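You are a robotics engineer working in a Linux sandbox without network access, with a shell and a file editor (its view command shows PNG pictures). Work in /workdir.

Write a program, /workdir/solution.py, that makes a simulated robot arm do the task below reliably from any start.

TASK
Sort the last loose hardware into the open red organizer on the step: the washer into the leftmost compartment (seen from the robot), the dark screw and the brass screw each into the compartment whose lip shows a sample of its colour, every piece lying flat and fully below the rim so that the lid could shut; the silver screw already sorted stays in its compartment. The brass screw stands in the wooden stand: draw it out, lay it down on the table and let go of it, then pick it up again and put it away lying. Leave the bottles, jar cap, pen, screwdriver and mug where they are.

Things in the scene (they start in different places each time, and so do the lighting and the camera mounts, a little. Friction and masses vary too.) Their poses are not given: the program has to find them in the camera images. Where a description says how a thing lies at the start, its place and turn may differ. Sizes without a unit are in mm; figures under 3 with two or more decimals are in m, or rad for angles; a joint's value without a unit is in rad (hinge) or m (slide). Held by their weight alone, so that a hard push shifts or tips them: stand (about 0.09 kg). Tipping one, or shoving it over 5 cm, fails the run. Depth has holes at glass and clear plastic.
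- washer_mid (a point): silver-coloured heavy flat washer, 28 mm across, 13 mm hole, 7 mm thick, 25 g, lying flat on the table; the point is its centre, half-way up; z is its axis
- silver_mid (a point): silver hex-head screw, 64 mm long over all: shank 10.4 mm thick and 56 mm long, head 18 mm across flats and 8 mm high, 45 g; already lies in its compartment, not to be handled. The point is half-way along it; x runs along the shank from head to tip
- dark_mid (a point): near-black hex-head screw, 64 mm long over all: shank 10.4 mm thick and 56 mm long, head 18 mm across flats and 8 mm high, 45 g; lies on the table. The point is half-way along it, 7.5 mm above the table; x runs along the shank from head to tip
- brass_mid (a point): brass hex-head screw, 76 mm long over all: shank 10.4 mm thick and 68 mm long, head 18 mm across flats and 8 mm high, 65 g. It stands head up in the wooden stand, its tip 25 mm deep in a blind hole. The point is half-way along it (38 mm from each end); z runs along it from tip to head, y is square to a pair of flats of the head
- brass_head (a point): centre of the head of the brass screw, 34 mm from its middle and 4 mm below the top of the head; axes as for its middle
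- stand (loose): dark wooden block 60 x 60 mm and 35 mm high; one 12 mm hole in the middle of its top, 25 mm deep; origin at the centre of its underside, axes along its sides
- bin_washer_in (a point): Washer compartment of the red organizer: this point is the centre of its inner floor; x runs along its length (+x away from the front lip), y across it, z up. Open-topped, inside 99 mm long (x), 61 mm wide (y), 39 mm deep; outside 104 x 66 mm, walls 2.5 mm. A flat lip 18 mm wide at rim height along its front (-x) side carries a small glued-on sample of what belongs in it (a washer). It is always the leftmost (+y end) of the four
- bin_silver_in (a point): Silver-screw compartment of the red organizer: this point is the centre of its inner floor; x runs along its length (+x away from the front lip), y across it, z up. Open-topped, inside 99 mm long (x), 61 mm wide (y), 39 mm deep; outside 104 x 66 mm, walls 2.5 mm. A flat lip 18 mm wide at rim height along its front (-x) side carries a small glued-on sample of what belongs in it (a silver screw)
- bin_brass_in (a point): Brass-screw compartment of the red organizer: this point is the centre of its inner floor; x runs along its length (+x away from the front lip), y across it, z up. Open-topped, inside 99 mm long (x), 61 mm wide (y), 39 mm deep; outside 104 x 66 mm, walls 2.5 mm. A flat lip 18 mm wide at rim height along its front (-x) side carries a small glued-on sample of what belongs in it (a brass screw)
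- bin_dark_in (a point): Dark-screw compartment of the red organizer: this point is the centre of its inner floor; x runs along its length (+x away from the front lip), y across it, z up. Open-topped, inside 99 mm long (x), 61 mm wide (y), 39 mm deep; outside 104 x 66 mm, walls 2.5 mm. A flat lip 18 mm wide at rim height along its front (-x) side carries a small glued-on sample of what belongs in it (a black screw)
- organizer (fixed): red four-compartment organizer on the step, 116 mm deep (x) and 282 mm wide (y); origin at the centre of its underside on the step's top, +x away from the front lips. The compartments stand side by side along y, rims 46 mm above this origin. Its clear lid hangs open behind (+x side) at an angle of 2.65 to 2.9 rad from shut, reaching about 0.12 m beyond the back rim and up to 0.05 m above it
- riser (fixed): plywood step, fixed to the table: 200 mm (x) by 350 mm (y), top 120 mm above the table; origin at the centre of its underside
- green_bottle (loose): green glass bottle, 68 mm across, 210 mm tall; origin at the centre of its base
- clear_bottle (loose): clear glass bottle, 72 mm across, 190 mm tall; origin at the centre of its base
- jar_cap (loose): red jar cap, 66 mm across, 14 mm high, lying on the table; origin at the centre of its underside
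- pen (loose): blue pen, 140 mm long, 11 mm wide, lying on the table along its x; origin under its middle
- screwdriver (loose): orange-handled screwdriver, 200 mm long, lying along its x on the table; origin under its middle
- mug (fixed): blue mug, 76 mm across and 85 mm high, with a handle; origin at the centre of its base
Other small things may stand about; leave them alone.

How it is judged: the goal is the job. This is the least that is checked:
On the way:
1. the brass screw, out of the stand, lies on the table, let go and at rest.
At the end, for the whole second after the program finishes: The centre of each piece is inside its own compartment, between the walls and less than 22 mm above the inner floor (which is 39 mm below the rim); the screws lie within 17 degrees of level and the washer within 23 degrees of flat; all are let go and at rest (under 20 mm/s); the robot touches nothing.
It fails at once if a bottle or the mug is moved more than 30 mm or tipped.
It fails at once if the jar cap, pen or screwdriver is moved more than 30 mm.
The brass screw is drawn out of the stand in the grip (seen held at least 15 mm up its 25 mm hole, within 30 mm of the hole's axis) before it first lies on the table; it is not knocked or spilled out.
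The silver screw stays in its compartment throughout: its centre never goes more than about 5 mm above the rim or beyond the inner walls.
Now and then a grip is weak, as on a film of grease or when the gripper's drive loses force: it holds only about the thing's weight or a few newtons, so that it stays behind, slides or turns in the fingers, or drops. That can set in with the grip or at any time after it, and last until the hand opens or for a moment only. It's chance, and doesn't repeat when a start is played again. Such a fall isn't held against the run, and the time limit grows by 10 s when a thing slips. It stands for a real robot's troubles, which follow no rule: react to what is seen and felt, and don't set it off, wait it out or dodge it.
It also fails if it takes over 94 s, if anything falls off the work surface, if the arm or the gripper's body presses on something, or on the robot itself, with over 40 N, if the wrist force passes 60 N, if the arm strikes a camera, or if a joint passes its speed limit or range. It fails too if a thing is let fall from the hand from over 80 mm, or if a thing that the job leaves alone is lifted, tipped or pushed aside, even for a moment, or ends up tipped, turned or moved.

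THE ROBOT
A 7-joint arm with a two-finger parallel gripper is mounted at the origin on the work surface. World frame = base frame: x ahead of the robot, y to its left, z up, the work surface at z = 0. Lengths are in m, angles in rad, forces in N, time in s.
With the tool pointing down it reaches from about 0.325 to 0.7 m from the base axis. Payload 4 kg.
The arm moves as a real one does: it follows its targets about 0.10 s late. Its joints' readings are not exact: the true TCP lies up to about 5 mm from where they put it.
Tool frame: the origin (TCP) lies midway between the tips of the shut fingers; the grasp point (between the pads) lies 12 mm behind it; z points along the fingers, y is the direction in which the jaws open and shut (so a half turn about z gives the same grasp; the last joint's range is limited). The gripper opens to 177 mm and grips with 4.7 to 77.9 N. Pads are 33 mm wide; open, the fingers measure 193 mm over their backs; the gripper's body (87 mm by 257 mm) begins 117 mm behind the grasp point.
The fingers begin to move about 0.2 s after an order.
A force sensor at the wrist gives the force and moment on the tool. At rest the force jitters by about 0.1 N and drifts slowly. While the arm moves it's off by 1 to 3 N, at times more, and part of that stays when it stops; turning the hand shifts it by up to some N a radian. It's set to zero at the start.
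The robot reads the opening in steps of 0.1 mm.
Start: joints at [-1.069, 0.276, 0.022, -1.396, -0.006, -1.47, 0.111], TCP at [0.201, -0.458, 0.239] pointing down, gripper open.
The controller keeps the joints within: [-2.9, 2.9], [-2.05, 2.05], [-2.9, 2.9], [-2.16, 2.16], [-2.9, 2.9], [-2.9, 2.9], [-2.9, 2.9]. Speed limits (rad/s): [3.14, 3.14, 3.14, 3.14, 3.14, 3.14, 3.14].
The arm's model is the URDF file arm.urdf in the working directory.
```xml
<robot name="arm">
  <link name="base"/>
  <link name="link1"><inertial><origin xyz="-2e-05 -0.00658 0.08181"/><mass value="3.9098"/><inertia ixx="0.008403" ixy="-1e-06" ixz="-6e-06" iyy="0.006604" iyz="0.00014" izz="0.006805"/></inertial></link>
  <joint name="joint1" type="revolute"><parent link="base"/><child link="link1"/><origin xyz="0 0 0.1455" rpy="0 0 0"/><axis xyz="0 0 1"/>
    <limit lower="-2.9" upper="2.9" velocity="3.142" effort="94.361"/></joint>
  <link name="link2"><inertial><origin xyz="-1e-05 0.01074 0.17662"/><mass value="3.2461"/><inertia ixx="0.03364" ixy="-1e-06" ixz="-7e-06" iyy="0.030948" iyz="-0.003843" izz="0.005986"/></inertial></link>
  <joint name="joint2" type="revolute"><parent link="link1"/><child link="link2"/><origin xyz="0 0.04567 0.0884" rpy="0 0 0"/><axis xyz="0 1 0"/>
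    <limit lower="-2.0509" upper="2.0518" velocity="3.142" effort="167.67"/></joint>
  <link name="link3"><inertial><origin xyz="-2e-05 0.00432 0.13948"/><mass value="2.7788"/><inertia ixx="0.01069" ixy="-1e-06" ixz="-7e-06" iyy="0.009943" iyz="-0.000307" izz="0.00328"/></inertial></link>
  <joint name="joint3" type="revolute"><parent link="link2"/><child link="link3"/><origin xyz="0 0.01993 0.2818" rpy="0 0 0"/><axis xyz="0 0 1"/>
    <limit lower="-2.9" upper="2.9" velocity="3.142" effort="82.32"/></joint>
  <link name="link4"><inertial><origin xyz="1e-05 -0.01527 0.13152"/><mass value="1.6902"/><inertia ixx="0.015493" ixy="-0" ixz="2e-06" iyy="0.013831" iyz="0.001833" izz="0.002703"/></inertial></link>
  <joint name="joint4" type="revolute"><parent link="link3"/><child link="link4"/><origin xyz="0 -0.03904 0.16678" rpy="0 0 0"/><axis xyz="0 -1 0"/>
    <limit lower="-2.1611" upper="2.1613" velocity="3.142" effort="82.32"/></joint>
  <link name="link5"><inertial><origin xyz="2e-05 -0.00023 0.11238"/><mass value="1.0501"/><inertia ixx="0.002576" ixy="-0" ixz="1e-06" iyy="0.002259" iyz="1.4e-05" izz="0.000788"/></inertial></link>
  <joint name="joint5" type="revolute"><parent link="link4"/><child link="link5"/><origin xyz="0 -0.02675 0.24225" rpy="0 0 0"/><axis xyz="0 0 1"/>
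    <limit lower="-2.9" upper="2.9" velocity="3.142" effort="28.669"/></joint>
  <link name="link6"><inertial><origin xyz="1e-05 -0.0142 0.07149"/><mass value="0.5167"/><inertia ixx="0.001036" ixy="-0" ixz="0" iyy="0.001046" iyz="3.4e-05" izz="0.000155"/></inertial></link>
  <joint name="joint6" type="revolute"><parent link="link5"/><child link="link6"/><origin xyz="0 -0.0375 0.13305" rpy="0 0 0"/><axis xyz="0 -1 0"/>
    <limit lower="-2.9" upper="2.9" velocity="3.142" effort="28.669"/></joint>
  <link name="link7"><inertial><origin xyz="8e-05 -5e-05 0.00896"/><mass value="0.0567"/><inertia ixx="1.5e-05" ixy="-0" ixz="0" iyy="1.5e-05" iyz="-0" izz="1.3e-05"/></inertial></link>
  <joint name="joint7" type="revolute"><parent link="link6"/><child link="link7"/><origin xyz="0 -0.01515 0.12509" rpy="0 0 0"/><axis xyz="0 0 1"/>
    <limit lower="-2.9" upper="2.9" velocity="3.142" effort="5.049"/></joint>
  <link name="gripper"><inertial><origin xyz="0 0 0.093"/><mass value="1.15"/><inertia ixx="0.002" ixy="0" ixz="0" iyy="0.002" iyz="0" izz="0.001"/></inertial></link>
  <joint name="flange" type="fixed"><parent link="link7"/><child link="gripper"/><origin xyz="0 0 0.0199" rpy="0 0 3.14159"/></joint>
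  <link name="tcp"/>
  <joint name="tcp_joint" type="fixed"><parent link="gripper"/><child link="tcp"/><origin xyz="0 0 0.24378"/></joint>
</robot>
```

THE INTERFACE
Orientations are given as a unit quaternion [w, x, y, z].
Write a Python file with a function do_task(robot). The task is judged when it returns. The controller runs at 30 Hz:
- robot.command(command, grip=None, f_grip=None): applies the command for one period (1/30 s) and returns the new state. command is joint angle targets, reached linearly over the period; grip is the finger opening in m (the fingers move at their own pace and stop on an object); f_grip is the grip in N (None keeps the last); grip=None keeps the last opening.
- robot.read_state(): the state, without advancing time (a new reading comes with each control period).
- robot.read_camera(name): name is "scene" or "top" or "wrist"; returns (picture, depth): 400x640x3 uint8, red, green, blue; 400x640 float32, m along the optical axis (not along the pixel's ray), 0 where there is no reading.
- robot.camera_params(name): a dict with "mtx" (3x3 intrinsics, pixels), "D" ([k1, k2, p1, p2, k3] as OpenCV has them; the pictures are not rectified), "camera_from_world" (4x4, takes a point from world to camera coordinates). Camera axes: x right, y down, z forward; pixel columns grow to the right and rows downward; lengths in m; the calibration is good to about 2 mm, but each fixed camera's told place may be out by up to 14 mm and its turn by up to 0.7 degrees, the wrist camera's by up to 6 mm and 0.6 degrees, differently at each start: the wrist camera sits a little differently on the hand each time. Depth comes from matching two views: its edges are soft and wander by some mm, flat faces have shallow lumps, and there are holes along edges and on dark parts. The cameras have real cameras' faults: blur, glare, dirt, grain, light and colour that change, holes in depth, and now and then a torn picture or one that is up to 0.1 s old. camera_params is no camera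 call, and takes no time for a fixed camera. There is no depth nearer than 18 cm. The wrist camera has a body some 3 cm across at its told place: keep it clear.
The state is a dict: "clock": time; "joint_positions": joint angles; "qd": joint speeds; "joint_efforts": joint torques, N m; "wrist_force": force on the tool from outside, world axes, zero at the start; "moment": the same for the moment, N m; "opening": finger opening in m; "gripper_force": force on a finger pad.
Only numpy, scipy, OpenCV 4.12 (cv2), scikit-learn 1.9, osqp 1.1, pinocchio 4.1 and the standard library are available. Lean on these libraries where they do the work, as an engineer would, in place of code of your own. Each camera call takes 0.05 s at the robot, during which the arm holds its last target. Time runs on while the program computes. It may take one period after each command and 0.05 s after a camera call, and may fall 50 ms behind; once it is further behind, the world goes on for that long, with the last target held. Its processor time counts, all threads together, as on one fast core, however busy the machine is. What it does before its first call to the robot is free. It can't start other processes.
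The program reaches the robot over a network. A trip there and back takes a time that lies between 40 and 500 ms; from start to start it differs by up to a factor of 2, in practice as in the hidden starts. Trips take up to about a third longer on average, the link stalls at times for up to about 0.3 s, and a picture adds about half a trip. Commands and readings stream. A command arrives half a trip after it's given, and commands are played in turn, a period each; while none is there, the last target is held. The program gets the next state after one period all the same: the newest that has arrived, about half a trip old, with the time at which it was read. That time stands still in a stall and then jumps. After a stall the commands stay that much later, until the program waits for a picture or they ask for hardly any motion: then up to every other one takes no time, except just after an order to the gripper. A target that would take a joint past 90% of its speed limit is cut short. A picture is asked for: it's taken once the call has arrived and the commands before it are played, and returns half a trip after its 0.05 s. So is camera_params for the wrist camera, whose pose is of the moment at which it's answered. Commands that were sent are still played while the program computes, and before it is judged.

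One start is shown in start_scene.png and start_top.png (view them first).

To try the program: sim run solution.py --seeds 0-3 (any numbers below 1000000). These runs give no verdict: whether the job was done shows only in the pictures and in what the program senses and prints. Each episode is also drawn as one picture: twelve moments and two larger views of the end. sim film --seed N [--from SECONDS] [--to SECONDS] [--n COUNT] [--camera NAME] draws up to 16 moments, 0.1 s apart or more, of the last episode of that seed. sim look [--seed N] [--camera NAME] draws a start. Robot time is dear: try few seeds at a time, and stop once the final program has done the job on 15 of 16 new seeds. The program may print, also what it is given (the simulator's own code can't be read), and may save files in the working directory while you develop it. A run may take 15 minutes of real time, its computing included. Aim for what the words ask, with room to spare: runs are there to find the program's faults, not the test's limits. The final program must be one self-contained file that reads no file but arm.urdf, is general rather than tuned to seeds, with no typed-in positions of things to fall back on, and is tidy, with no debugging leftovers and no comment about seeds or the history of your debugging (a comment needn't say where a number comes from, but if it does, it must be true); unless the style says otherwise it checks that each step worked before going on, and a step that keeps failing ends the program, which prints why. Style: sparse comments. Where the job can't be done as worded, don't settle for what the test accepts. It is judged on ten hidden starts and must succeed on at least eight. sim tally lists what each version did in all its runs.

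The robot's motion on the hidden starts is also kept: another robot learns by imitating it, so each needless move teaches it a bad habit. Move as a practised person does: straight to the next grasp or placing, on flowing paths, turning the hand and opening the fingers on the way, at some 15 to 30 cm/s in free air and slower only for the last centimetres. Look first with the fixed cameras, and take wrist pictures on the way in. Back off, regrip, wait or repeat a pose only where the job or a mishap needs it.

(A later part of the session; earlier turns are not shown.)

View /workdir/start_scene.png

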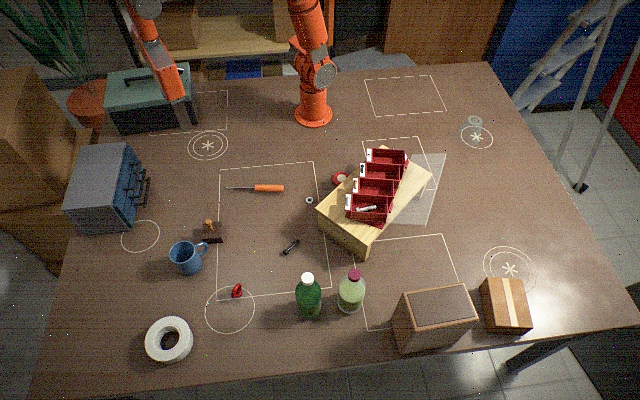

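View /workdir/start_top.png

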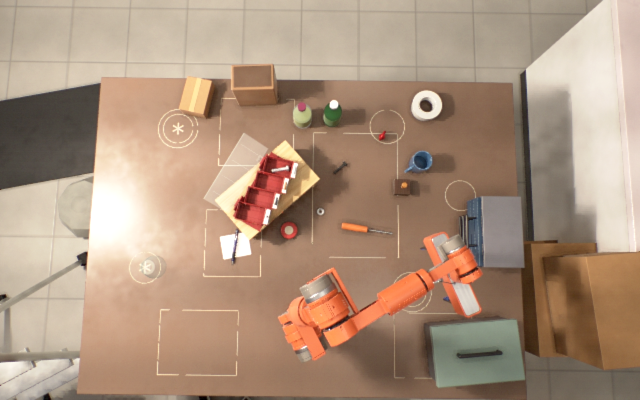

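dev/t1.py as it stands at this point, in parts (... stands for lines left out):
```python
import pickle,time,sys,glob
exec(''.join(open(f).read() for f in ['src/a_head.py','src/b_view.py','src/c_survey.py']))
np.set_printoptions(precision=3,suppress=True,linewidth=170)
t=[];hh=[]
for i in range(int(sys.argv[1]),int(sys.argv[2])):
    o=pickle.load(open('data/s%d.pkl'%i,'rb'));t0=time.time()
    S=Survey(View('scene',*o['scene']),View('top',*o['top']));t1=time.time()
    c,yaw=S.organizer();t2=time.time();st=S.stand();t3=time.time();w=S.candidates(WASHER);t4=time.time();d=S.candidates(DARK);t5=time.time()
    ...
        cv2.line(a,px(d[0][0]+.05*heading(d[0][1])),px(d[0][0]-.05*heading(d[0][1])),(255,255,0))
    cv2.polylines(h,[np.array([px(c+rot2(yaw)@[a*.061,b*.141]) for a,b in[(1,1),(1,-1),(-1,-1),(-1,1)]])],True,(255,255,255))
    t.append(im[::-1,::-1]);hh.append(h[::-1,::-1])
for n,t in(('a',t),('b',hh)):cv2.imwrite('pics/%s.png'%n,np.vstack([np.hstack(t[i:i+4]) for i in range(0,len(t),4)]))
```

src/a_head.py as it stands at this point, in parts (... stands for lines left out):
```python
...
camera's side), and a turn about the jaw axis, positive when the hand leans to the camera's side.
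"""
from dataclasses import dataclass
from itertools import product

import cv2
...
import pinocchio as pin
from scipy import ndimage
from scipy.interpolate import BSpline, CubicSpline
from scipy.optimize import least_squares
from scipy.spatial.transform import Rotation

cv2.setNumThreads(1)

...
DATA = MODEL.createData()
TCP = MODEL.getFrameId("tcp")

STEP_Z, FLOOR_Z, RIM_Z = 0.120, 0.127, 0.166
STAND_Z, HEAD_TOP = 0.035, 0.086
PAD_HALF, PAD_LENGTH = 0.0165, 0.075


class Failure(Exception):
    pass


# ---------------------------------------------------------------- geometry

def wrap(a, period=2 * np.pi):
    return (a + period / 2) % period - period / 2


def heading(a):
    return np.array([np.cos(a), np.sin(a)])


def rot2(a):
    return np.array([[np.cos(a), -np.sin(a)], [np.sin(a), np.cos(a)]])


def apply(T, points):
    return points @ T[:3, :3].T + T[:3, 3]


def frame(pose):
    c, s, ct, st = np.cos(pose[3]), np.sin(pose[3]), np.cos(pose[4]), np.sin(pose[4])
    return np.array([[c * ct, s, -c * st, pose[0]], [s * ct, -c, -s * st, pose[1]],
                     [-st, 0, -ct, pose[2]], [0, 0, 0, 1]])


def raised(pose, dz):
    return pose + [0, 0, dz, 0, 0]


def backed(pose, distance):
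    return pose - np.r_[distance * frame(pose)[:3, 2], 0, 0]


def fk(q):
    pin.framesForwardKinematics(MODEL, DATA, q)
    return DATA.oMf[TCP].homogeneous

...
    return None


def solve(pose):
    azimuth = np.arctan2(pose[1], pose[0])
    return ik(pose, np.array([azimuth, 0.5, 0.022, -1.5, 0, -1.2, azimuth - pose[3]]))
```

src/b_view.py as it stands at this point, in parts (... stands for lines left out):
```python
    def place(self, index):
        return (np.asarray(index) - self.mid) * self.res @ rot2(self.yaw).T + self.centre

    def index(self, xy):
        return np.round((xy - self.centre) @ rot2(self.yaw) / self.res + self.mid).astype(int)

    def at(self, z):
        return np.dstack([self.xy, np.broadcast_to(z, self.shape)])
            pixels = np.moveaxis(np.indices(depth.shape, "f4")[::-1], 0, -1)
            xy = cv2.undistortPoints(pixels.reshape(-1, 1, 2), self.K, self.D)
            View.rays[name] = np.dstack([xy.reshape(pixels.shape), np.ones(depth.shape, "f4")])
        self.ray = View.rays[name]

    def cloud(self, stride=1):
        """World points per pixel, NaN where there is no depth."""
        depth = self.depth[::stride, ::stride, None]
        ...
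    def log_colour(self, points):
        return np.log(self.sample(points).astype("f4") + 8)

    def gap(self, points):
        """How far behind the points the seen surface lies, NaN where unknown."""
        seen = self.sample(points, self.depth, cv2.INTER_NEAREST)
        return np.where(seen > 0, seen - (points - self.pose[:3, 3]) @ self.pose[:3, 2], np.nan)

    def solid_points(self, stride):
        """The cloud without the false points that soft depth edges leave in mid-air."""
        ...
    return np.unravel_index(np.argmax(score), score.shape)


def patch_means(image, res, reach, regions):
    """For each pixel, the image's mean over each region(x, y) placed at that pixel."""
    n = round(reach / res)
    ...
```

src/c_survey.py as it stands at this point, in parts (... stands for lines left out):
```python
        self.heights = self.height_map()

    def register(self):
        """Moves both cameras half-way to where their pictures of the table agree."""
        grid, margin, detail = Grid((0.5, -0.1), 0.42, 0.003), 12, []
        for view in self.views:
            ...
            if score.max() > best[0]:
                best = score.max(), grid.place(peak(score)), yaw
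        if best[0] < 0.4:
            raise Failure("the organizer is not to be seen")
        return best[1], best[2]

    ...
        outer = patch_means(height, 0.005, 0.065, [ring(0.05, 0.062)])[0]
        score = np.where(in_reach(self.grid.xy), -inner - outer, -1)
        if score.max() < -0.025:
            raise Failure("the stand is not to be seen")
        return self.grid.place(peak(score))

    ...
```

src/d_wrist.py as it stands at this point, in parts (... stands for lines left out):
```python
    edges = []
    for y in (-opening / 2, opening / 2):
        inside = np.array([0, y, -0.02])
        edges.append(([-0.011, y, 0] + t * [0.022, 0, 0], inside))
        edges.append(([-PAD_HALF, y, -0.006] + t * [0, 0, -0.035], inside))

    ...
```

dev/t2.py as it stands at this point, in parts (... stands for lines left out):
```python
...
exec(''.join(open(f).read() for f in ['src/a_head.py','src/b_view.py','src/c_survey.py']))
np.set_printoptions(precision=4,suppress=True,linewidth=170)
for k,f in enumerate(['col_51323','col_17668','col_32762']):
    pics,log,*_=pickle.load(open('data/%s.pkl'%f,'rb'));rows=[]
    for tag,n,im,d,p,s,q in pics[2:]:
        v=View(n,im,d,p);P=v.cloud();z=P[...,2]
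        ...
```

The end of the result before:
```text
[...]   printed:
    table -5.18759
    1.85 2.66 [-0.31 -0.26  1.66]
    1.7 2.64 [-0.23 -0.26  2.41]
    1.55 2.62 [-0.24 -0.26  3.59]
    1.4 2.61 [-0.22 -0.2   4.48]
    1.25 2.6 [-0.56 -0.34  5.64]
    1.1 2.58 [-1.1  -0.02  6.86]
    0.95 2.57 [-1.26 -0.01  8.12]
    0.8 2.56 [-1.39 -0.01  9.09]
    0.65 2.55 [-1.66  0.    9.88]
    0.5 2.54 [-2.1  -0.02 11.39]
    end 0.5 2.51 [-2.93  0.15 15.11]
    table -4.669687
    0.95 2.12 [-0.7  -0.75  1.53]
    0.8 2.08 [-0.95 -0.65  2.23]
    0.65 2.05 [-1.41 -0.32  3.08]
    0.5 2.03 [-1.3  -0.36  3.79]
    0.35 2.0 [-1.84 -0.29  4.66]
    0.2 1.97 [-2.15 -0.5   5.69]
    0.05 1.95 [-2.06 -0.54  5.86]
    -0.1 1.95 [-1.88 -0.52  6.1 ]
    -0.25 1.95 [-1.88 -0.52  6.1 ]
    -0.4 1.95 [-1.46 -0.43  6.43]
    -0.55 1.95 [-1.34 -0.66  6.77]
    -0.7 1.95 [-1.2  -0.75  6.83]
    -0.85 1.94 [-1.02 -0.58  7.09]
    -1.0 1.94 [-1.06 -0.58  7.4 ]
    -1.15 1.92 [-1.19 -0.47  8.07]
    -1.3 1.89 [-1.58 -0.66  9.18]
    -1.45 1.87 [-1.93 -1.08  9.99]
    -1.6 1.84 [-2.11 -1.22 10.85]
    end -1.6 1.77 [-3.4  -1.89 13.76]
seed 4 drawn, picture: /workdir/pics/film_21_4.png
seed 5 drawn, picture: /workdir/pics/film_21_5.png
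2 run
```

```bash
cd /workdir; python - <<'E'
s=open('src/a_head.py').read()
s=s.replace("import least_squares","import least_squares, minimize").replace("from scipy.spatial.transform import Rotation\n","").replace("import product","import permutations, product")
s=s.replace('''STEP_Z, FLOOR_Z, RIM_Z = 0.120, 0.127, 0.166
STAND_Z, HEAD_TOP = 0.035, 0.086
PAD_HALF, PAD_LENGTH = 0.0165, 0.075


class Failure(Exception):
    pass
''','''STEP_Z, FLOOR_Z, RIM_Z = 0.120, 0.127, 0.166
BIN_HALF = np.array([0.0495, 0.0305])
BIN_PITCH, WALL, LIP = 0.066, 0.0025, 0.018
BIN_SKEW = 0.3          # the compartments are turned by this much within their row
STAND_Z, HEAD_Z, HEAD_WIDTH = 0.035, 0.082, 0.018
PAD_HALF, PAD_END = 0.0165, -0.0027
GRIP_FORCE = 25
HOVER = 0.105
DRAW_TILT = 0.74


class Failure(Exception):
    pass


@dataclass(frozen=True)
class Piece:
    name: str
    length: float       # zero for the washer
    width: float        # between the pads
    balance: float      # where it is gripped, from its middle towards its head
    tint: tuple         # weights on log red, green and blue under which it looks bright

    def distance(self, x, y):
        """Signed distance from its outline seen from above; x runs from head to tip."""
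        if not self.length:
            return abs(np.hypot(x, y) - 0.01025) - 0.00375
        shank = np.maximum(abs(x) - self.length / 2, abs(y) - self.width / 2)
        return np.minimum(shank, np.maximum(abs(x + self.length / 2 - 0.004) - 0.004, abs(y) - 0.01))


WASHER = Piece("washer", 0, 0.028, 0, (-0.4, 0, 1.1))
DARK = Piece("dark screw", 0.064, 0.0104, 0.003, (-0.6, -0.2, 0))
BRASS = Piece("brass screw", 0.076, 0.0104, 0.005, (0, 1, -1))


@dataclass
class Sighting:
    score: float
    xy: np.ndarray
    angle: float
    ground: float = 0.0
''')
s=s.replace('''def frame(pose):''','''def box_distance(xy, half):
    outside = abs(xy) - half
    return np.linalg.norm(outside.clip(0), axis=-1) + outside.max(-1).clip(max=0)


def in_reach(xy):
    radius = np.hypot(xy[..., 0], xy[..., 1])
    return (radius > 0.3) & (radius < 0.76) & (xy[..., 0] > 0.1)


def frame(pose):''')
s=s.replace('''def solve(pose):
    azimuth = np.arctan2(pose[1], pose[0])
    return ik(pose, np.array([azimuth, 0.5, 0.022, -1.5, 0, -1.2, azimuth - pose[3]]))
''','''def reachable(pose):
    azimuth = np.arctan2(pose[1], pose[0])
    return ik(pose, np.array([azimuth, 0.5, 0.02, -1.5, 0, -1.2, azimuth - pose[3]])) is not None


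def hand_yaw(angle, xy):
    """The angle, give or take full turns, that lies in the last joint's range at that place."""
    azimuth = np.arctan2(xy[1], xy[0])
    return azimuth + wrap(angle - azimuth)
''')
open('src/a_head.py','w').write(s)

s=open('src/b_view.py').read()
s=s[:s.index('def patch_means')]
s=s.replace('''    def index(self, xy):
        return np.round((xy - self.centre) @ rot2(self.yaw) / self.res + self.mid).astype(int)
''','''    def coordinates(self, xy):
        return (xy - self.centre) @ rot2(self.yaw) / self.res + self.mid

    def cells(self, xy):
        index = np.round(self.coordinates(xy)).astype(int)
        return index[..., 0].clip(0, self.shape[0] - 1), index[..., 1].clip(0, self.shape[1] - 1)

    def read(self, image, xy):
        return ndimage.map_coordinates(image, np.moveaxis(self.coordinates(xy), -1, 0), order=1, mode="nearest")
''')
s=s.replace('''    def gap(self, points):
        """How far behind the points the seen surface lies, NaN where unknown."""
        seen = self.sample(points, self.depth, cv2.INTER_NEAREST)
        return np.where(seen > 0, seen - (points - self.pose[:3, 3]) @ self.pose[:3, 2], np.nan)
''','''    def rise(self, points):
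        """How much higher than each point the surface seen in its direction is, NaN if unknown."""
        seen = self.sample(points, self.depth, cv2.INTER_NEAREST)
        ray = points - self.pose[:3, 3]
        return np.where(seen > 0, (seen / (ray @ self.pose[:3, 2]) - 1) * ray[..., 2], np.nan)
''')
s=s.replace('''        self.ray = View.rays[name]
''','''        self.ray = View.rays[name]
        self.unhidden = np.ones(depth.shape, "u1")
''')
s=s.replace('''    def rise(self''','''    def shows(self, points):
        return self.sample(points, self.unhidden, cv2.INTER_NEAREST) > 0

    def rise(self''')
s+='''def over_background(image, res, span):
    """The image less its local median; its values lie within the span of their overall median."""
    levels = ((image - np.median(image)) / span * 127 + 128).clip(0, 255).astype("u1")
    return (levels.astype("f4") - cv2.medianBlur(levels, round(0.03 / res) * 2 + 1)) * (span / 127)


def template(piece, res):
    n = round((max(piece.length, 0.028) / 2 + 0.012) / res)
    return np.moveaxis(np.mgrid[-n:n + 1, -n:n + 1], 0, -1) * res


def match(image, grid, piece, allowed, count):
    """The best places where the image is bright in the shape of the piece."""
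    offsets = template(piece, grid.res)
    angles = np.arange(12) * np.pi / 12 if piece.length else [0.0]
    scores = []
    for angle in angles:
        x, y = np.moveaxis(offsets @ rot2(angle), -1, 0)
        distance = np.maximum(piece.distance(x, y), piece.distance(-x, y))
        inside, around = distance < 0, (distance > 0.002) & (distance < 0.01)
        scores.append(cv2.filter2D(image, -1, inside / inside.sum() - around / around.sum()))
    best, found = np.where(allowed, np.max(scores, 0), -1), []
    for _ in range(count):
        at = peak(best)
        if best[at] < 0.03:
            break
        xy, angle = grid.place(at), angles[np.argmax([s[at] for s in scores])]
        found.append(Sighting(contrast(image, grid, piece, xy, angle), xy, angle))
        best[np.linalg.norm(grid.xy - xy, axis=-1) < 0.025] = -1
    return found


def contrast(image, grid, piece, xy, angle):
    """How much the dimmest part of the piece outshines the brightest side around it."""
    if piece.length:
        h = piece.length / 2
        along, across = np.linspace(0, 1, 8)[:, None], np.linspace(-1, 1, 8)[:, None]
        inner = [along * [s * (h - 0.004), 0] for s in (-1, 1)]
        outer = [across * [h - 0.012, 0] + [0, s * 0.014] for s in (-1, 1)]
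        outer += [along * [s * 0.01, 0] + [s * (h + 0.01), 0] for s in (-1, 1)]
    else:
        circle = heading(np.arange(32) * np.pi / 16).T.reshape(4, 8, 2)
        inner = list(0.0103 * circle.reshape(2, 16, 2))
        outer = list(0.02 * circle) + [0.002 * circle.reshape(-1, 2)]
    inner, outer = ([grid.read(image, p @ rot2(angle).T + xy).mean() for p in parts] for parts in (inner, outer))
    return min(inner) - max(outer)


def align(image, grid, piece, sighting):
    """Fits the piece's outline to the image, and tells a screw's head from its tip."""
    points = template(piece, 0.0015).reshape(-1, 2)
    distance = piece.distance(*points.T)
    near = abs(distance) < 0.0045
    points, sign = points[near], np.tanh(-distance[near] / 0.001)
    weight = np.where(sign > 0, sign / sign[sign > 0].sum(), -sign / sign[sign < 0].sum())

    def misfit(x, angle):
        turned = points @ rot2(angle + x[2] / 30 * bool(piece.length)).T
        return -weight @ grid.read(image, turned + sighting.xy + x[:2] / 1000)

    options = dict(initial_simplex=np.vstack([np.zeros(3), 2 * np.eye(3)]), xatol=0.2, fatol=0.01, maxfev=70)
    fits = [(minimize(misfit, np.zeros(3), (angle,), "Nelder-Mead", options=options), angle)
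            for angle in sighting.angle + np.pi * np.arange(2 if piece.length else 1)]
    fit, angle = min(fits, key=lambda f: f[0].fun)
    return sighting.xy + fit.x[:2] / 1000, angle + fit.x[2] / 30 * bool(piece.length)


# ---------------------------------------------------------------- the organizer

@dataclass
class Organizer:
    centre: np.ndarray
    row: float          # heading square to the row of compartments
    yaw: float          # heading of each compartment

    def bin(self, index):
        """Centre of a compartment, counted from the left."""
        return self.centre + rot2(self.row) @ [0, (1.5 - index) * BIN_PITCH]

    def local(self, xy):
        return np.array([(xy - self.bin(i)) @ rot2(self.yaw) for i in range(4)])

    def inside(self, xy):
        """Signed distance from the inner walls of each compartment."""
        return box_distance(self.local(xy), BIN_HALF)

    def rim_distance(self, xy):
        local = self.local(xy)
        walls = abs(box_distance(local, BIN_HALF + WALL / 2))
        lips = box_distance(local + [BIN_HALF[0] + WALL + LIP / 2, 0], BIN_HALF * [0, 1] + [LIP / 2, WALL])
        return np.minimum(walls, lips.clip(0)).min(0)

    def fitted(self, rim, spread):
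        """The organizer moved onto points seen on its rims, and the share of them that fit."""
        def moved(x):
            return Organizer(self.centre + x[:2], self.row + x[2] * 10, self.yaw + (x[2] + x[3]) * 10)

        rim, x = rim[::len(rim) // 400 + 1], np.zeros(4)
        for scale in (0.006, spread):
            x = least_squares(lambda x: np.r_[moved(x).rim_distance(rim), x[3] * 3], x, loss="cauchy",
                              f_scale=scale, x_scale=0.01, max_nfev=10, ftol=1e-3).x
        return moved(x), np.mean(moved(x).rim_distance(rim) < 2 * spread)

    def samples(self, view):
        """For each lip, the evidence that its sample is dark and that it is brass."""
        evidence = np.zeros((4, 2))
        for i in range(1, 4):
            lip = self.bin(i) - (BIN_HALF[0] + WALL + LIP / 2) * heading(self.yaw)
            points = Grid(lip, (0.006, 0.024), 0.001, self.yaw).at(RIM_Z + 0.002)
            colour = view.log_colour(points)[view.shows(points)]
            if len(colour) > 0.8 * points[..., 0].size:
                light, yellow = colour[:, 0], colour[:, 1] - colour[:, 2]
                evidence[i] = (np.ptp(np.percentile(light, [15, 90])) / 0.55 - 1,
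                               np.ptp(np.percentile(yellow, [15, 85])) / 0.2 - 1)
        return evidence.clip(-1, 1)

'''
open('src/b_view.py','w').write(s)
E
cat > src/c_survey.py <<'E'

# ---------------------------------------------------------------- the table

def hand_points(opening):
    """Points on the fingers, the gripper's body, the wrist and its camera, in the tool frame."""
    def block(x, y, z):
        return np.array(list(product(x, y, z)))

    span = np.linspace
    fingers = [[x, side * (opening / 2 + back * (0.005 - 0.06 * z)), z] for x, side, back, z in
               product((-PAD_HALF, PAD_HALF), (-1, 1), (0, 1), span(-0.12, 0, 9))]
    return np.vstack([fingers,
                      block(span(-0.0435, 0.0435, 5), span(-0.1285, 0.1285, 15), [-0.129]),
                      block([-0.0435, 0.0435], span(-0.1285, 0.1285, 11), [-0.16, -0.19, -0.22]),
                      block([0.06, 0.095], [-0.025, 0.015], [-0.205, -0.24]),
                      block([-0.06, 0, 0.06], [-0.07, 0, 0.07], [-0.28, -0.34, -0.4, -0.45])])


class Table:
    """What stands on the table, as the two fixed cameras show it."""

    def __init__(self, scene, top):
        self.views = scene, top
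        top.depth = cv2.medianBlur(top.depth, 5)
        for view in self.views:
            view.level()
        self.register()
        self.grid = Grid((0.42, 0), (0.5, 0.72), 0.005)
        self.heights = self.height_map()
        self.organizer = self.find_organizer()
        self.stand = self.find_stand()
        self.field = self.distance_field()

    def register(self):
        """Moves both cameras half-way to where their pictures of the table agree."""
        grid, margin, detail = Grid((0.5, -0.1), 0.42, 0.003), 12, []
        for view in self.views:
            grey = view.log_colour(grid.at(0)).mean(2)
            flat = blur((abs(view.rise(grid.at(0))) < 0.02).astype("f4"), 2) > 0.8
            detail.append(np.clip(blur(grey, 1) - blur(grey, 3), -0.1, 0.1) * flat)
        inner = detail[1][margin:-margin, margin:-margin]
        shift = (np.array(peak(cv2.matchTemplate(detail[0], inner, cv2.TM_CCORR))) - margin) * grid.res
        self.views[0].pose[:2, 3] -= shift / 2
        self.views[1].pose[:2, 3] += shift / 2

    def shift(self, offset):
        """Moves the whole survey into agreement with the wrist camera."""
        for view in self.views:
            view.pose[:2, 3] += offset
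        for xy in (self.grid.centre, self.grid.xy, self.organizer.centre, self.stand):
            xy += offset

    def height_map(self):
        maps = []
        for view in self.views:
            p, _ = view.solid_points(1)
            p = p[(p[:, 2] > -0.03) & (p[:, 2] < 0.225) & (np.hypot(p[:, 0], p[:, 1]) > 0.14)]
            height = np.full(self.grid.shape, -1, "f4")
            np.maximum.at(height, self.grid.cells(p[:, :2]), p[:, 2])
            closed = cv2.morphologyEx(height, cv2.MORPH_CLOSE, np.ones((3, 3)))
            maps.append(np.where(height > -1, height, closed))
        scene, top = maps
        top = np.where(top > 0.025, top, 0)
        heights = np.where((scene > -1) & (top < scene + 0.05), scene, top)
        heights[(heights < 0.02) & (blur(heights.clip(0, 0.02), 1) < 0.0065)] = 0
        heights[[0, -1]] = heights[:, [0, -1]] = 0
        return heights.clip(0)

    def find_organizer(self):
        p, colour = self.views[0].solid_points(1)
        tint = np.log((colour[:, 0] + 8.0) / (colour[:, 1] + 8.0))
        red = tint > np.median(tint[abs(p[:, 2]) < 0.01]) + 0.2
        red &= (p[:, 2] > STEP_Z) & (p[:, 2] < RIM_Z + 0.01) & (np.hypot(p[:, 0], p[:, 1]) > 0.2)
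        votes = np.zeros(self.grid.shape, "f4")
        votes[self.grid.cells(p[red, :2])] = 1
        seed = self.grid.place(peak(blur(votes, 10)))
        votes += np.select([self.heights > RIM_Z - 0.02, self.heights > 0.1], [1, -0.3], -1)
        best = (-np.inf,)
        for yaw in np.arctan2(seed[1], seed[0]) + np.radians(np.arange(-90, 90, 3)):
            grid = Grid(seed, (0.13, 0.2), 0.005, yaw)
            score = cv2.boxFilter(votes[self.grid.cells(grid.xy)], -1, (55, 25))
            if score.max() > best[0]:
                best = score.max(), grid.place(peak(score)), yaw
        score, centre, yaw = best
        if score < 0.4:
            raise Failure("the organizer is not to be seen")
        rough = Organizer(centre + LIP / 2 * heading(yaw), yaw, yaw + BIN_SKEW)
        rim = p[abs(p[:, 2] - RIM_Z) < 0.014, :2]
        return rough.fitted(rim[rough.inside(rim).min(0) < 0.03], 0.003)[0]

    def find_stand(self):
        radius = np.hypot(*np.mgrid[-13:14, -13:14]) * self.grid.res
        top, around = (radius > 0.012) & (radius < 0.028), (radius > 0.05) & (radius < 0.062)
        height = self.heights.clip(0, 0.05)
        misfit = cv2.filter2D(abs(height - STAND_Z), -1, top / top.sum())
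        misfit += cv2.filter2D(height, -1, around / around.sum())
        misfit[~in_reach(self.grid.xy)] = 1
        if misfit.min() > 0.025:
            raise Failure("the stand is not to be seen")
        return self.grid.place(peak(-misfit))

    def ground(self, xy):
        """Height of the surface that a piece would lie on."""
        ground = np.where(self.heights[self.grid.cells(xy)] > 0.1, STEP_Z, 0.0)
        near = np.linalg.norm(xy - self.organizer.centre, axis=-1) < 0.17
        ground[near] = np.where(self.organizer.inside(xy[near]).min(0) < WALL, FLOOR_Z, ground[near])
        return ground

    def distance_field(self):
        """Distance to the nearest thing, up to 40 mm, in layers of one cell's height."""
        heights, xy, res = self.heights.copy(), self.grid.xy, self.grid.res
        local = (xy - self.organizer.centre) @ rot2(self.organizer.row)
        away = box_distance(local, (0.08, 0.155)) > 0
        heights[away & (abs(heights - STEP_Z) < 0.012)] = STEP_Z
        # Glass and clear plastic have no depth: the bottles are put under their caps, the lid on its hinge.
        caps, count = ndimage.label(ndimage.binary_opening(away & (heights > 0.175), np.ones((2, 2))))
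        for k, box in enumerate(ndimage.find_objects(caps), 1):
            cap = caps[box] == k
            if cap.sum() < 120:
                radius = np.linalg.norm(xy - xy[box][cap].mean(0), axis=-1)
                top = heights[box][cap].max()
                heights = np.maximum(heights, np.interp(radius, [0.018, 0.036, 0.038], [top, top - 0.04, 0]))
        lid = box_distance(local - [0.12, 0], (0.065, 0.145)) < 0
        heights[lid] = np.maximum(heights[lid], RIM_Z + 0.005 + 0.42 * (local[lid, 0] - 0.055))
        flat = np.full((56, *heights.shape), 0.04, "f4")
        for k in range(46):
            free = (heights < max(k - 0.5, 0.1) * res).astype("u1")
            flat[k] = (cv2.distanceTransform(free, cv2.DIST_L2, 5) * res - res / 2).clip(0, 0.04)
        field, flat = flat ** 2, flat ** 2
        for k in range(1, 8):
            np.minimum(field[k:], flat[:-k] + np.float32(k * res) ** 2, out=field[k:])
        return np.sqrt(field)

    def clearance(self, poses, points):
        """For each pose, how near points of the tool frame come to anything on the table."""
        frames = np.array([frame(pose) for pose in poses])
        world = points @ frames[:, :3, :3].transpose(0, 2, 1) + frames[:, None, :3, 3]
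        layer = (world[..., 2] / self.grid.res).astype(int).clip(0, len(self.field) - 1)
        return self.field[(layer, *self.grid.cells(world[..., :2]))].min(1)

    def remove(self, xy, radius):
        self.heights[(np.linalg.norm(self.grid.xy - xy, axis=-1) < radius) & (self.heights < 0.02)] = 0

    def sight(self, piece, views):
        """Where the fixed cameras see the piece, likeliest first."""
        grid = Grid((0.44, 0), (0.34, 0.6), 0.003 if piece.length else 0.002)
        ground, found = self.ground(grid.xy), []
        points = grid.at(ground + 0.006)
        low = abs(self.heights[self.grid.cells(grid.xy)] - ground) < 0.025
        for view in views:
            image = view.log_colour(points) @ np.float32(piece.tint)
            seen = blur((abs(view.rise(points)) < 0.025).astype("f4"), 0.008 / grid.res) > 0.5
            found += match(image, grid, piece, seen & low & in_reach(grid.xy), 8)
        merged = []
        while found:
            best = max(found, key=lambda s: s.score)
            same = [s for s in found if np.linalg.norm(s.xy - best.xy) < 0.015 and s.score > 0]
            found = [s for s in found if np.linalg.norm(s.xy - best.xy) >= 0.015]
            if same:
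                xy = np.mean([s.xy for s in same], 0)
                merged.append(Sighting(sum(s.score for s in same), xy, best.angle, ground[grid.cells(xy)]))
        return sorted(merged, key=lambda s: -s.score)
E
python - <<'E'
s=open('/workdir/src/d_wrist.py').read()
s=s.replace("[-0.011, y, 0]","[-0.011, y, PAD_END]")
s+='''

def hide_hand(view, tool, opening):
    """Marks the fingers and the gripper's body as hiding what is behind them."""
    for side in (-1, 1):
        corners = [[x, side * (opening / 2 + y), z] for x in (-0.018, 0.018)
                   for y, z in ((-0.001, 0.001), (0.007, 0.001), (-0.001, -0.125), (0.016, -0.125))]
        outline = cv2.convexHull(view.project(apply(tool, np.array(corners))).astype("i4"))
        cv2.fillConvexPoly(view.unhidden, outline, 0)
    view.unhidden[int(view.project(apply(tool, np.array([PAD_HALF, 0, -0.124])))[1]):] = 0


def height_error(view, xy, half, z):
    """By how much a level surface around a place seems higher than it is."""
    rise = view.rise(Grid(xy, half, 0.002).at(z))
    rise = rise[abs(rise) < 0.012]
    if len(rise) < 30:
        return None
    return np.median(rise[rise < np.percentile(rise, 30) + 0.002])


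def sight_close(view, table, piece, centre, reach, offset):
    """The piece as the wrist camera sees it within reach of a place, or None."""
    grid = Grid(centre, reach + 0.055, 0.001 if reach < 0.07 else 0.002)
    ground = table.ground(grid.xy) + offset
    points = grid.at(ground + 0.007)
    rise, shown = view.rise(points) + 0.007, view.shows(points)
    known = np.isfinite(rise) & shown
    on_ground = known & (abs(rise) < 0.012)
    if on_ground.sum() < 200:
        return None
    usable = shown & ~(rise > 0.03)
    height = over_background(np.where(known & usable, rise, np.median(rise[on_ground])), grid.res, 0.03)
    tint = view.log_colour(points) @ np.float32(piece.tint)
    tint = over_background(np.where(usable, tint, np.median(tint[on_ground])), grid.res, 1.5)
    colour = (tint / 0.3).clip(0, 1) * usable
    shape = (height / 0.005).clip(0, 1) * (height < 0.023)
    image = np.where(known, (colour + shape) / 2, 0.8 * colour).astype("f4")
    allowed = (np.linalg.norm(grid.xy - centre, axis=-1) < reach) & usable
    best = Sighting(0.2, None, 0)
    for found in match(image, grid, piece, allowed, 2 if reach < 0.07 else 5):
        if found.score > 0:
            xy, angle = align(image, grid, piece, found)
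            body = piece.distance(*np.moveaxis((grid.xy - xy) @ rot2(angle), -1, 0)) < -0.001
            score = min(contrast(image, grid, piece, xy, angle), 1.5 * colour[body].mean())
            if score > best.score:
                best = Sighting(score, xy, angle, ground[grid.cells(xy)] - offset)
    return None if best.xy is None else best


def sight_head(view, stand, offset):
    """Centre of the brass screw's head above the stand, or None."""
    p, _ = view.solid_points(1)
    p = p[np.linalg.norm(p[:, :2] - stand, axis=1) < 0.03] - [0, 0, offset]
    head = p[abs(p[:, 2] - HEAD_Z) < 0.008]
    if len(head) < 40:
        return None

    def off_surface(centre):
        radial = np.linalg.norm(head[:, :2] - centre[:2], axis=1)
        above = head[:, 2] - centre[2]
        to_head = box_distance(np.c_[radial, above], (0.0095, 0.004))
        return np.r_[np.minimum(to_head, np.maximum(radial - 0.0052, above)), 5 * (centre[2] - HEAD_Z)]

    start = np.r_[np.median(head[:, :2], 0), HEAD_Z]
    fit = least_squares(off_surface, start, loss="soft_l1", f_scale=0.001, x_scale=0.001, max_nfev=15)
    return fit.x + [0, 0, offset]


def sight_organizer(view, organizer, offset):
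    """The organizer as fitted to its rims, or None."""
    p = view.cloud(2).reshape(-1, 3)
    rim = p[abs(p[:, 2] - offset - RIM_Z) < 0.005, :2]
    rim = rim[organizer.inside(rim).min(0) < 0.025]
    if len(rim) < 100:
        return None
    fitted, share = organizer.fitted(rim, 0.0012)
    return fitted if share > 0.6 else None
'''
open('/workdir/src/d_wrist.py','w').write(s)
E
cat > dev/t1.py <<'E'
import pickle,time,sys,glob
exec(''.join(open(f).read() for f in sorted(glob.glob('src/[a-d]_*.py'))))
np.set_printoptions(precision=3,suppress=True,linewidth=170)
t=[];hh=[]
for i in range(int(sys.argv[1]),int(sys.argv[2])):
    o=pickle.load(open('data/s%d.pkl'%i,'rb'));t0=time.time()
    S=Table(View('scene',*o['scene']),View('top',*o['top']));t1=time.time();O=S.organizer
    st=S.stand;w=S.sight(WASHER,S.views);t4=time.time();d=S.sight(DARK,S.views);t5=time.time()
    w=[x for x in w if x.ground==0];d=[x for x in d if x.ground==0]
    print(i,np.diff([t0,t1,t4,t5]),round(O.yaw-O.row,2),w[0].xy,np.array([x.score for x in w[:3]]),d[0].xy,np.array([x.score for x in d[:3]]),O.samples(S.views[0])[1:].T.round(1).tolist())
    g=Grid((.5,.05),(.4,.55),.0022)
    im=S.views[0].sample(g.at(RIM_Z))[...,::-1].copy()
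    H=(S.field<.001).sum(0)*.005
    h=cv2.applyColorMap((np.sqrt(H[S.grid.cells(g.xy)]/.22)*255).clip(0,255).astype('u1'),cv2.COLORMAP_TURBO)
    px=lambda p:tuple(int(v) for v in g.cells(p)[::-1])
    cv2.circle(h,px(w[0].xy),12,(0,255,0));cv2.circle(h,px(st),22,(0,255,255))
    cv2.line(h,px(d[0].xy+.05*heading(d[0].angle)),px(d[0].xy-.05*heading(d[0].angle)),(255,255,0))
    im[O.rim_distance(g.xy)<.001]//=2
    hh.append(h[::-1,::-1]);t.append(im[::-1,::-1])
for n,t in(('a',t),('b',hh)):cv2.imwrite('pics/%s.png'%n,np.vstack([np.hstack(t[i:i+4]) for i in range(0,len(t),4)]))
E
cat > dev/t5.py <<'E'
import pickle,time,sys,glob
exec(''.join(open(f).read() for f in sorted(glob.glob('src/[a-d]_*.py'))))
np.set_printoptions(precision=4,suppress=True,linewidth=170)
rows=[]
for k,f in enumerate(['col_51323','col_17668','col_32762']):
    pics,log,c,yaw,st,w,d=pickle.load(open('data/%s.pkl'%f,'rb'))
    S=Table(View('scene',*pics[0][2:5]),View('top',*pics[1][2:5]))
    _,n,im,dp,p,s,q=pics[2];X=calibrate(View(n,im,dp,p,np.linalg.inv(p['camera_from_world']@fk(q))),s['opening']);row=[]
    for tag,n,im,dp,p,s,q in pics[3:]:
        T=fk(s['joint_positions']);v=View(n,im,dp,p,T@X);hide_hand(v,T,s['opening']);o=im[...,::-1].copy();o[v.unhidden==0]//=2
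        def dots(P,col=(0,255,0)):
            for u in v.project(P).reshape(-1,2):
                if 0<=u[0]<639 and 0<=u[1]<399:o[int(round(u[1])),int(round(u[0]))]=col
        t0=time.time()
        if tag=='stand':
            e=height_error(v,S.stand,.07,0);h=sight_head(v,S.stand,e);print(tag,e,h,S.stand,time.time()-t0)
            dots(np.c_[h[:2]+.0098*heading(np.arange(30)*.21).T,np.full(30,h[2]+.004)])
        elif tag=='bin':
            e=height_error(v,S.organizer.bin(0),.02,FLOOR_Z);O=sight_organizer(v,S.organizer,e);print(tag,e,O,O.yaw-O.row,S.organizer,time.time()-t0,O.samples(v).T)
            g=Grid(O.centre,.2,.0005);k=abs(abs(O.inside(g.xy)-.00125).min(0))<.0002;dots(g.at(RIM_Z+e)[k][::3])
        else:
            pc,xy=(DARK,d[0]) if tag=='dark' else (WASHER,w)
            e=height_error(v,xy,.04,0);r=sight_close(v,S,pc,xy,.035,e);print(tag,e,r,xy,time.time()-t0)
            for p2 in(WASHER,DARK,BRASS):t0=time.time();print('   wide',p2.name,sight_close(v,S,p2,xy,.22,e),time.time()-t0)
            g=Grid(r.xy,.05,.0003,r.angle);k=abs(pc.distance(*np.moveaxis((g.xy-r.xy)@rot2(r.angle),-1,0)))<.00015;dots(g.at(.007+e)[k][::5])
        row.append(cv2.resize(o[130:330,220:420],None,fx=2,fy=2,interpolation=0) if tag!='bin' else o)
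    rows.append(np.hstack(row))
cv2.imwrite('pics/c.png',np.vstack(rows))
E
export OMP_NUM_THREADS=1; python dev/t1.py 0 16; python dev/t5.py
```

View /workdir/pics/b.png

View /workdir/pics/c.png

```text
0 [0.25  0.182 0.173] 0.31 [ 0.498 -0.019] [1.047 0.004] [0.156 0.395] [0.817 0.221 0.046] [[1.0, -0.4, -0.2], [0.1, -0.4, -0.0]]
1 [0.161 0.149 0.165] 0.31 [ 0.516 -0.135] [1.15 0.02] [ 0.426 -0.171] [0.87  0.622 0.486] [[-0.4, 0.6, -0.6], [-0.5, -0.4, -0.3]]
2 [0.166 0.163 0.178] 0.3 [ 0.463 -0.14 ] [1.145 0.007] [0.246 0.252] [0.936 0.293 0.067] [[-0.4, -0.5, -0.5], [-0.8, -0.9, -0.7]]
3 [0.156 0.148 0.174] 0.3 [ 0.483 -0.2  ] [1.202 0.006] [ 0.383 -0.234] [0.953 0.276 0.093] [[-0.6, -0.7, -0.7], [-0.7, -0.8, -0.8]]
4 [0.192 0.157 0.171] 0.34 [ 0.499 -0.078] [1.156 0.007] [ 0.469 -0.197] [1.059 0.356 0.075] [[-0.5, -0.3, -0.6], [-0.2, -0.2, -0.4]]
5 [0.179 0.156 0.169] 0.3 [ 0.459 -0.074] [1.13  0.002] [ 0.425 -0.228] [0.262 0.209 0.165] [[-0.3, -0.3, -0.4], [-0.5, -0.5, -0.7]]
6 [0.17  0.159 0.175] 0.3 [ 0.433 -0.18 ] [1.204 0.004] [0.236 0.291] [0.694 0.493 0.193] [[-0.4, -0.2, -0.2], [-0.8, -0.8, -0.7]]
7 [0.154 0.161 0.17 ] 0.31 [ 0.489 -0.077] [1.258 0.011] [0.242 0.27 ] [0.624 0.521 0.502] [[-0.7, -0.5, 0.5], [-0.5, -0.3, -0.4]]
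8 [0.158 0.154 0.176] 0.31 [ 0.509 -0.249] [1.187 0.008] [0.215 0.292] [0.926 0.486 0.247] [[0.2, -0.1, -0.2], [-0.7, -0.8, -0.8]]
9 [0.178 0.172 0.177] 0.31 [ 0.415 -0.102] [1.139 0.017] [ 0.526 -0.138] [1.12  0.534 0.502] [[-0.4, -0.5, 0.9], [-0.5, -0.2, -0.3]]
10 [0.172 0.161 0.17 ] 0.31 [ 0.519 -0.091] [1.299 0.005] [ 0.572 -0.147] [0.49  0.422 0.093] [[-0.5, 0.0, -0.5], [-0.7, -0.6, -0.8]]
11 [0.151 0.155 0.17 ] 0.3 [ 0.564 -0.113] [0.398] [0.231 0.211] [0.759 0.523 0.254] [[-0.2, -0.3, -0.3], [-0.8, -0.9, -0.8]]
12 [0.159 0.159 0.188] 0.31 [ 0.427 -0.104] [1.052 0.016] [0.289 0.26 ] [0.378 0.122 0.071] [[-0.3, -0.3, -0.4], [-0.9, -0.8, -0.9]]
13 [0.164 0.15  0.172] 0.3 [ 0.456 -0.092] [1.231 0.016 0.004] [ 0.463 -0.002] [0.812 0.041 0.029] [[0.3, -0.2, -0.3], [-0.6, -0.6, -0.7]]
14 [0.159 0.164 0.175] 0.35 [ 0.485 -0.024] [0.745 0.039] [ 0.46  -0.211] [1.063 0.711 0.263] [[-0.2, -0.7, -0.1], [-0.3, -0.9, -0.6]]
15 [0.157 0.154 0.171] 0.32 [ 0.599 -0.226] [1.141] [ 0.506 -0.171] [0.477 0.249 0.072] [[-0.1, -0.1, -0.2], [-0.7, -0.7, -0.8]]
stand -0.0023541887768530716 [ 0.5314 -0.2975  0.08  ] [ 0.54 -0.3 ] 0.023832082748413086
dark -0.003374652973887801 Sighting(score=np.float32(0.9094254), xy=array([ 0.4191, -0.1673]), angle=np.float64(4.790611514803492), ground=np.float64(0.0)) [ 0.429 -0.171] 0.04636812210083008
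   wide washer Sighting(score=np.float32(0.95352304), xy=array([ 0.509, -0.132]), angle=np.float64(0.0), ground=np.float64(0.0)) 0.05384659767150879
   wide dark screw Sighting(score=np.float32(0.93785566), xy=array([ 0.4192, -0.1671]), angle=np.float64(4.795020418827233), ground=np.float64(0.0)) 0.12215781211853027
   wide brass screw Sighting(score=np.float32(0.4145552), xy=array([ 0.3661, -0.1482]), angle=np.float64(4.520757154098932), ground=np.float64(0.0)) 0.1447005271911621
washer -0.0037236524361762735 Sighting(score=np.float32(0.8739515), xy=array([ 0.5081, -0.1295]), angle=np.float64(0.0), ground=np.float64(0.0)) [ 0.516 -0.136] 0.017318248748779297
   wide washer Sighting(score=np.float32(0.89499766), xy=array([ 0.5084, -0.1295]), angle=np.float64(0.0), ground=np.float64(0.0)) 0.048560142517089844
   wide dark screw Sighting(score=np.float32(0.74002963), xy=array([ 0.553, -0.28 ]), angle=np.float64(5.323907678078497), ground=np.float64(0.0)) 0.10863518714904785
   wide brass screw None 0.12996125221252441
bin -0.004360683634272303 Organizer(centre=array([0.5745, 0.2316]), row=np.float64(0.9264802054045311), yaw=np.float64(1.2330721408451026)) 0.3065919354405715 Organizer(centre=array([0.5854, 0.2304]), row=np.float64(0.9324749405390511), yaw=np.float64(1.2378251252928043)) 0.021389245986938477 [[ 0.      0.      0.5359 -0.5594]
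 [ 0.      0.     -0.6577  1.    ]]
stand -0.001567915906497159 [ 0.4654 -0.2587  0.0807] [ 0.47 -0.26] 0.018044233322143555
dark -0.0042157277383514 None [ 0.573 -0.225] 0.05116438865661621
   wide washer Sighting(score=np.float32(0.8680773), xy=array([ 0.4978, -0.02  ]), angle=np.float64(0.0), ground=np.float64(0.0)) 0.04688906669616699
   wide dark screw Sighting(score=np.float32(0.53401047), xy=array([ 0.7458, -0.1571]), angle=np.float64(1.946737987506475), ground=np.float64(0.0)) 0.11273956298828125
   wide brass screw Sighting(score=np.float32(0.4757444), xy=array([ 0.4331, -0.2792]), angle=np.float64(3.705131736178828), ground=np.float64(0.0)) 0.11103534698486328
Traceback (most recent call last):
  File "/workdir/dev/t5.py", line 25, in <module>
    g=Grid(r.xy,.05,.0003,r.angle);k=abs(pc.distance(*np.moveaxis((g.xy-r.xy)@rot2(r.angle),-1,0)))<.00015;dots(g.at(.007+e)[k][::5])
           ^^^^
AttributeError: 'NoneType' object has no attribute 'xy'
```

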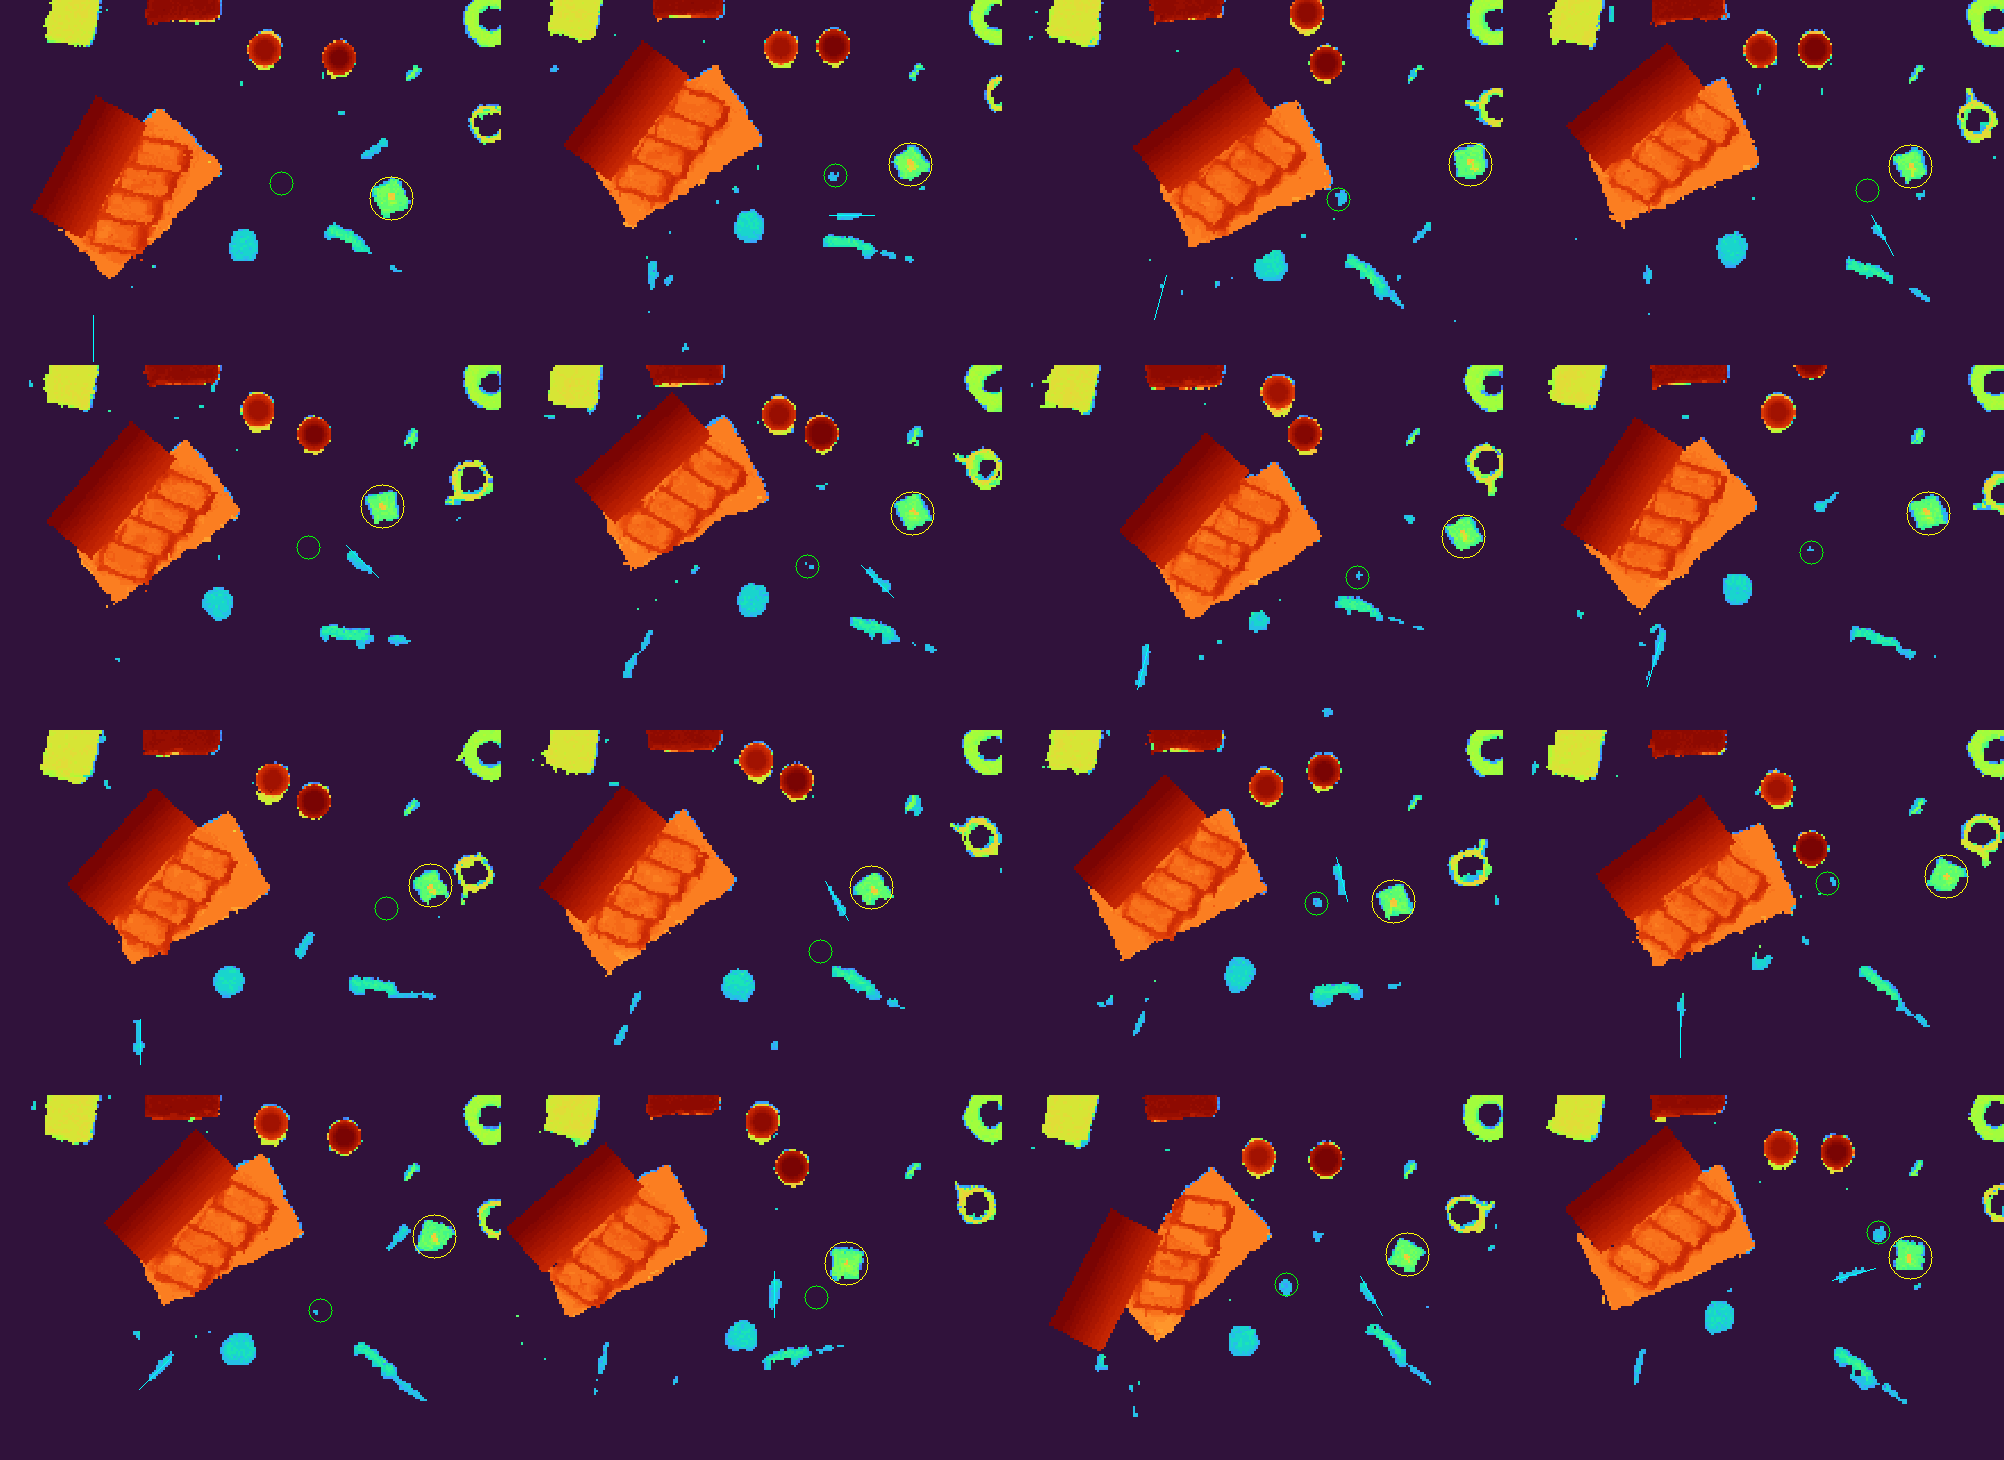

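```text
The path /workdir/pics/c.png does not exist. Please provide a valid path.
```

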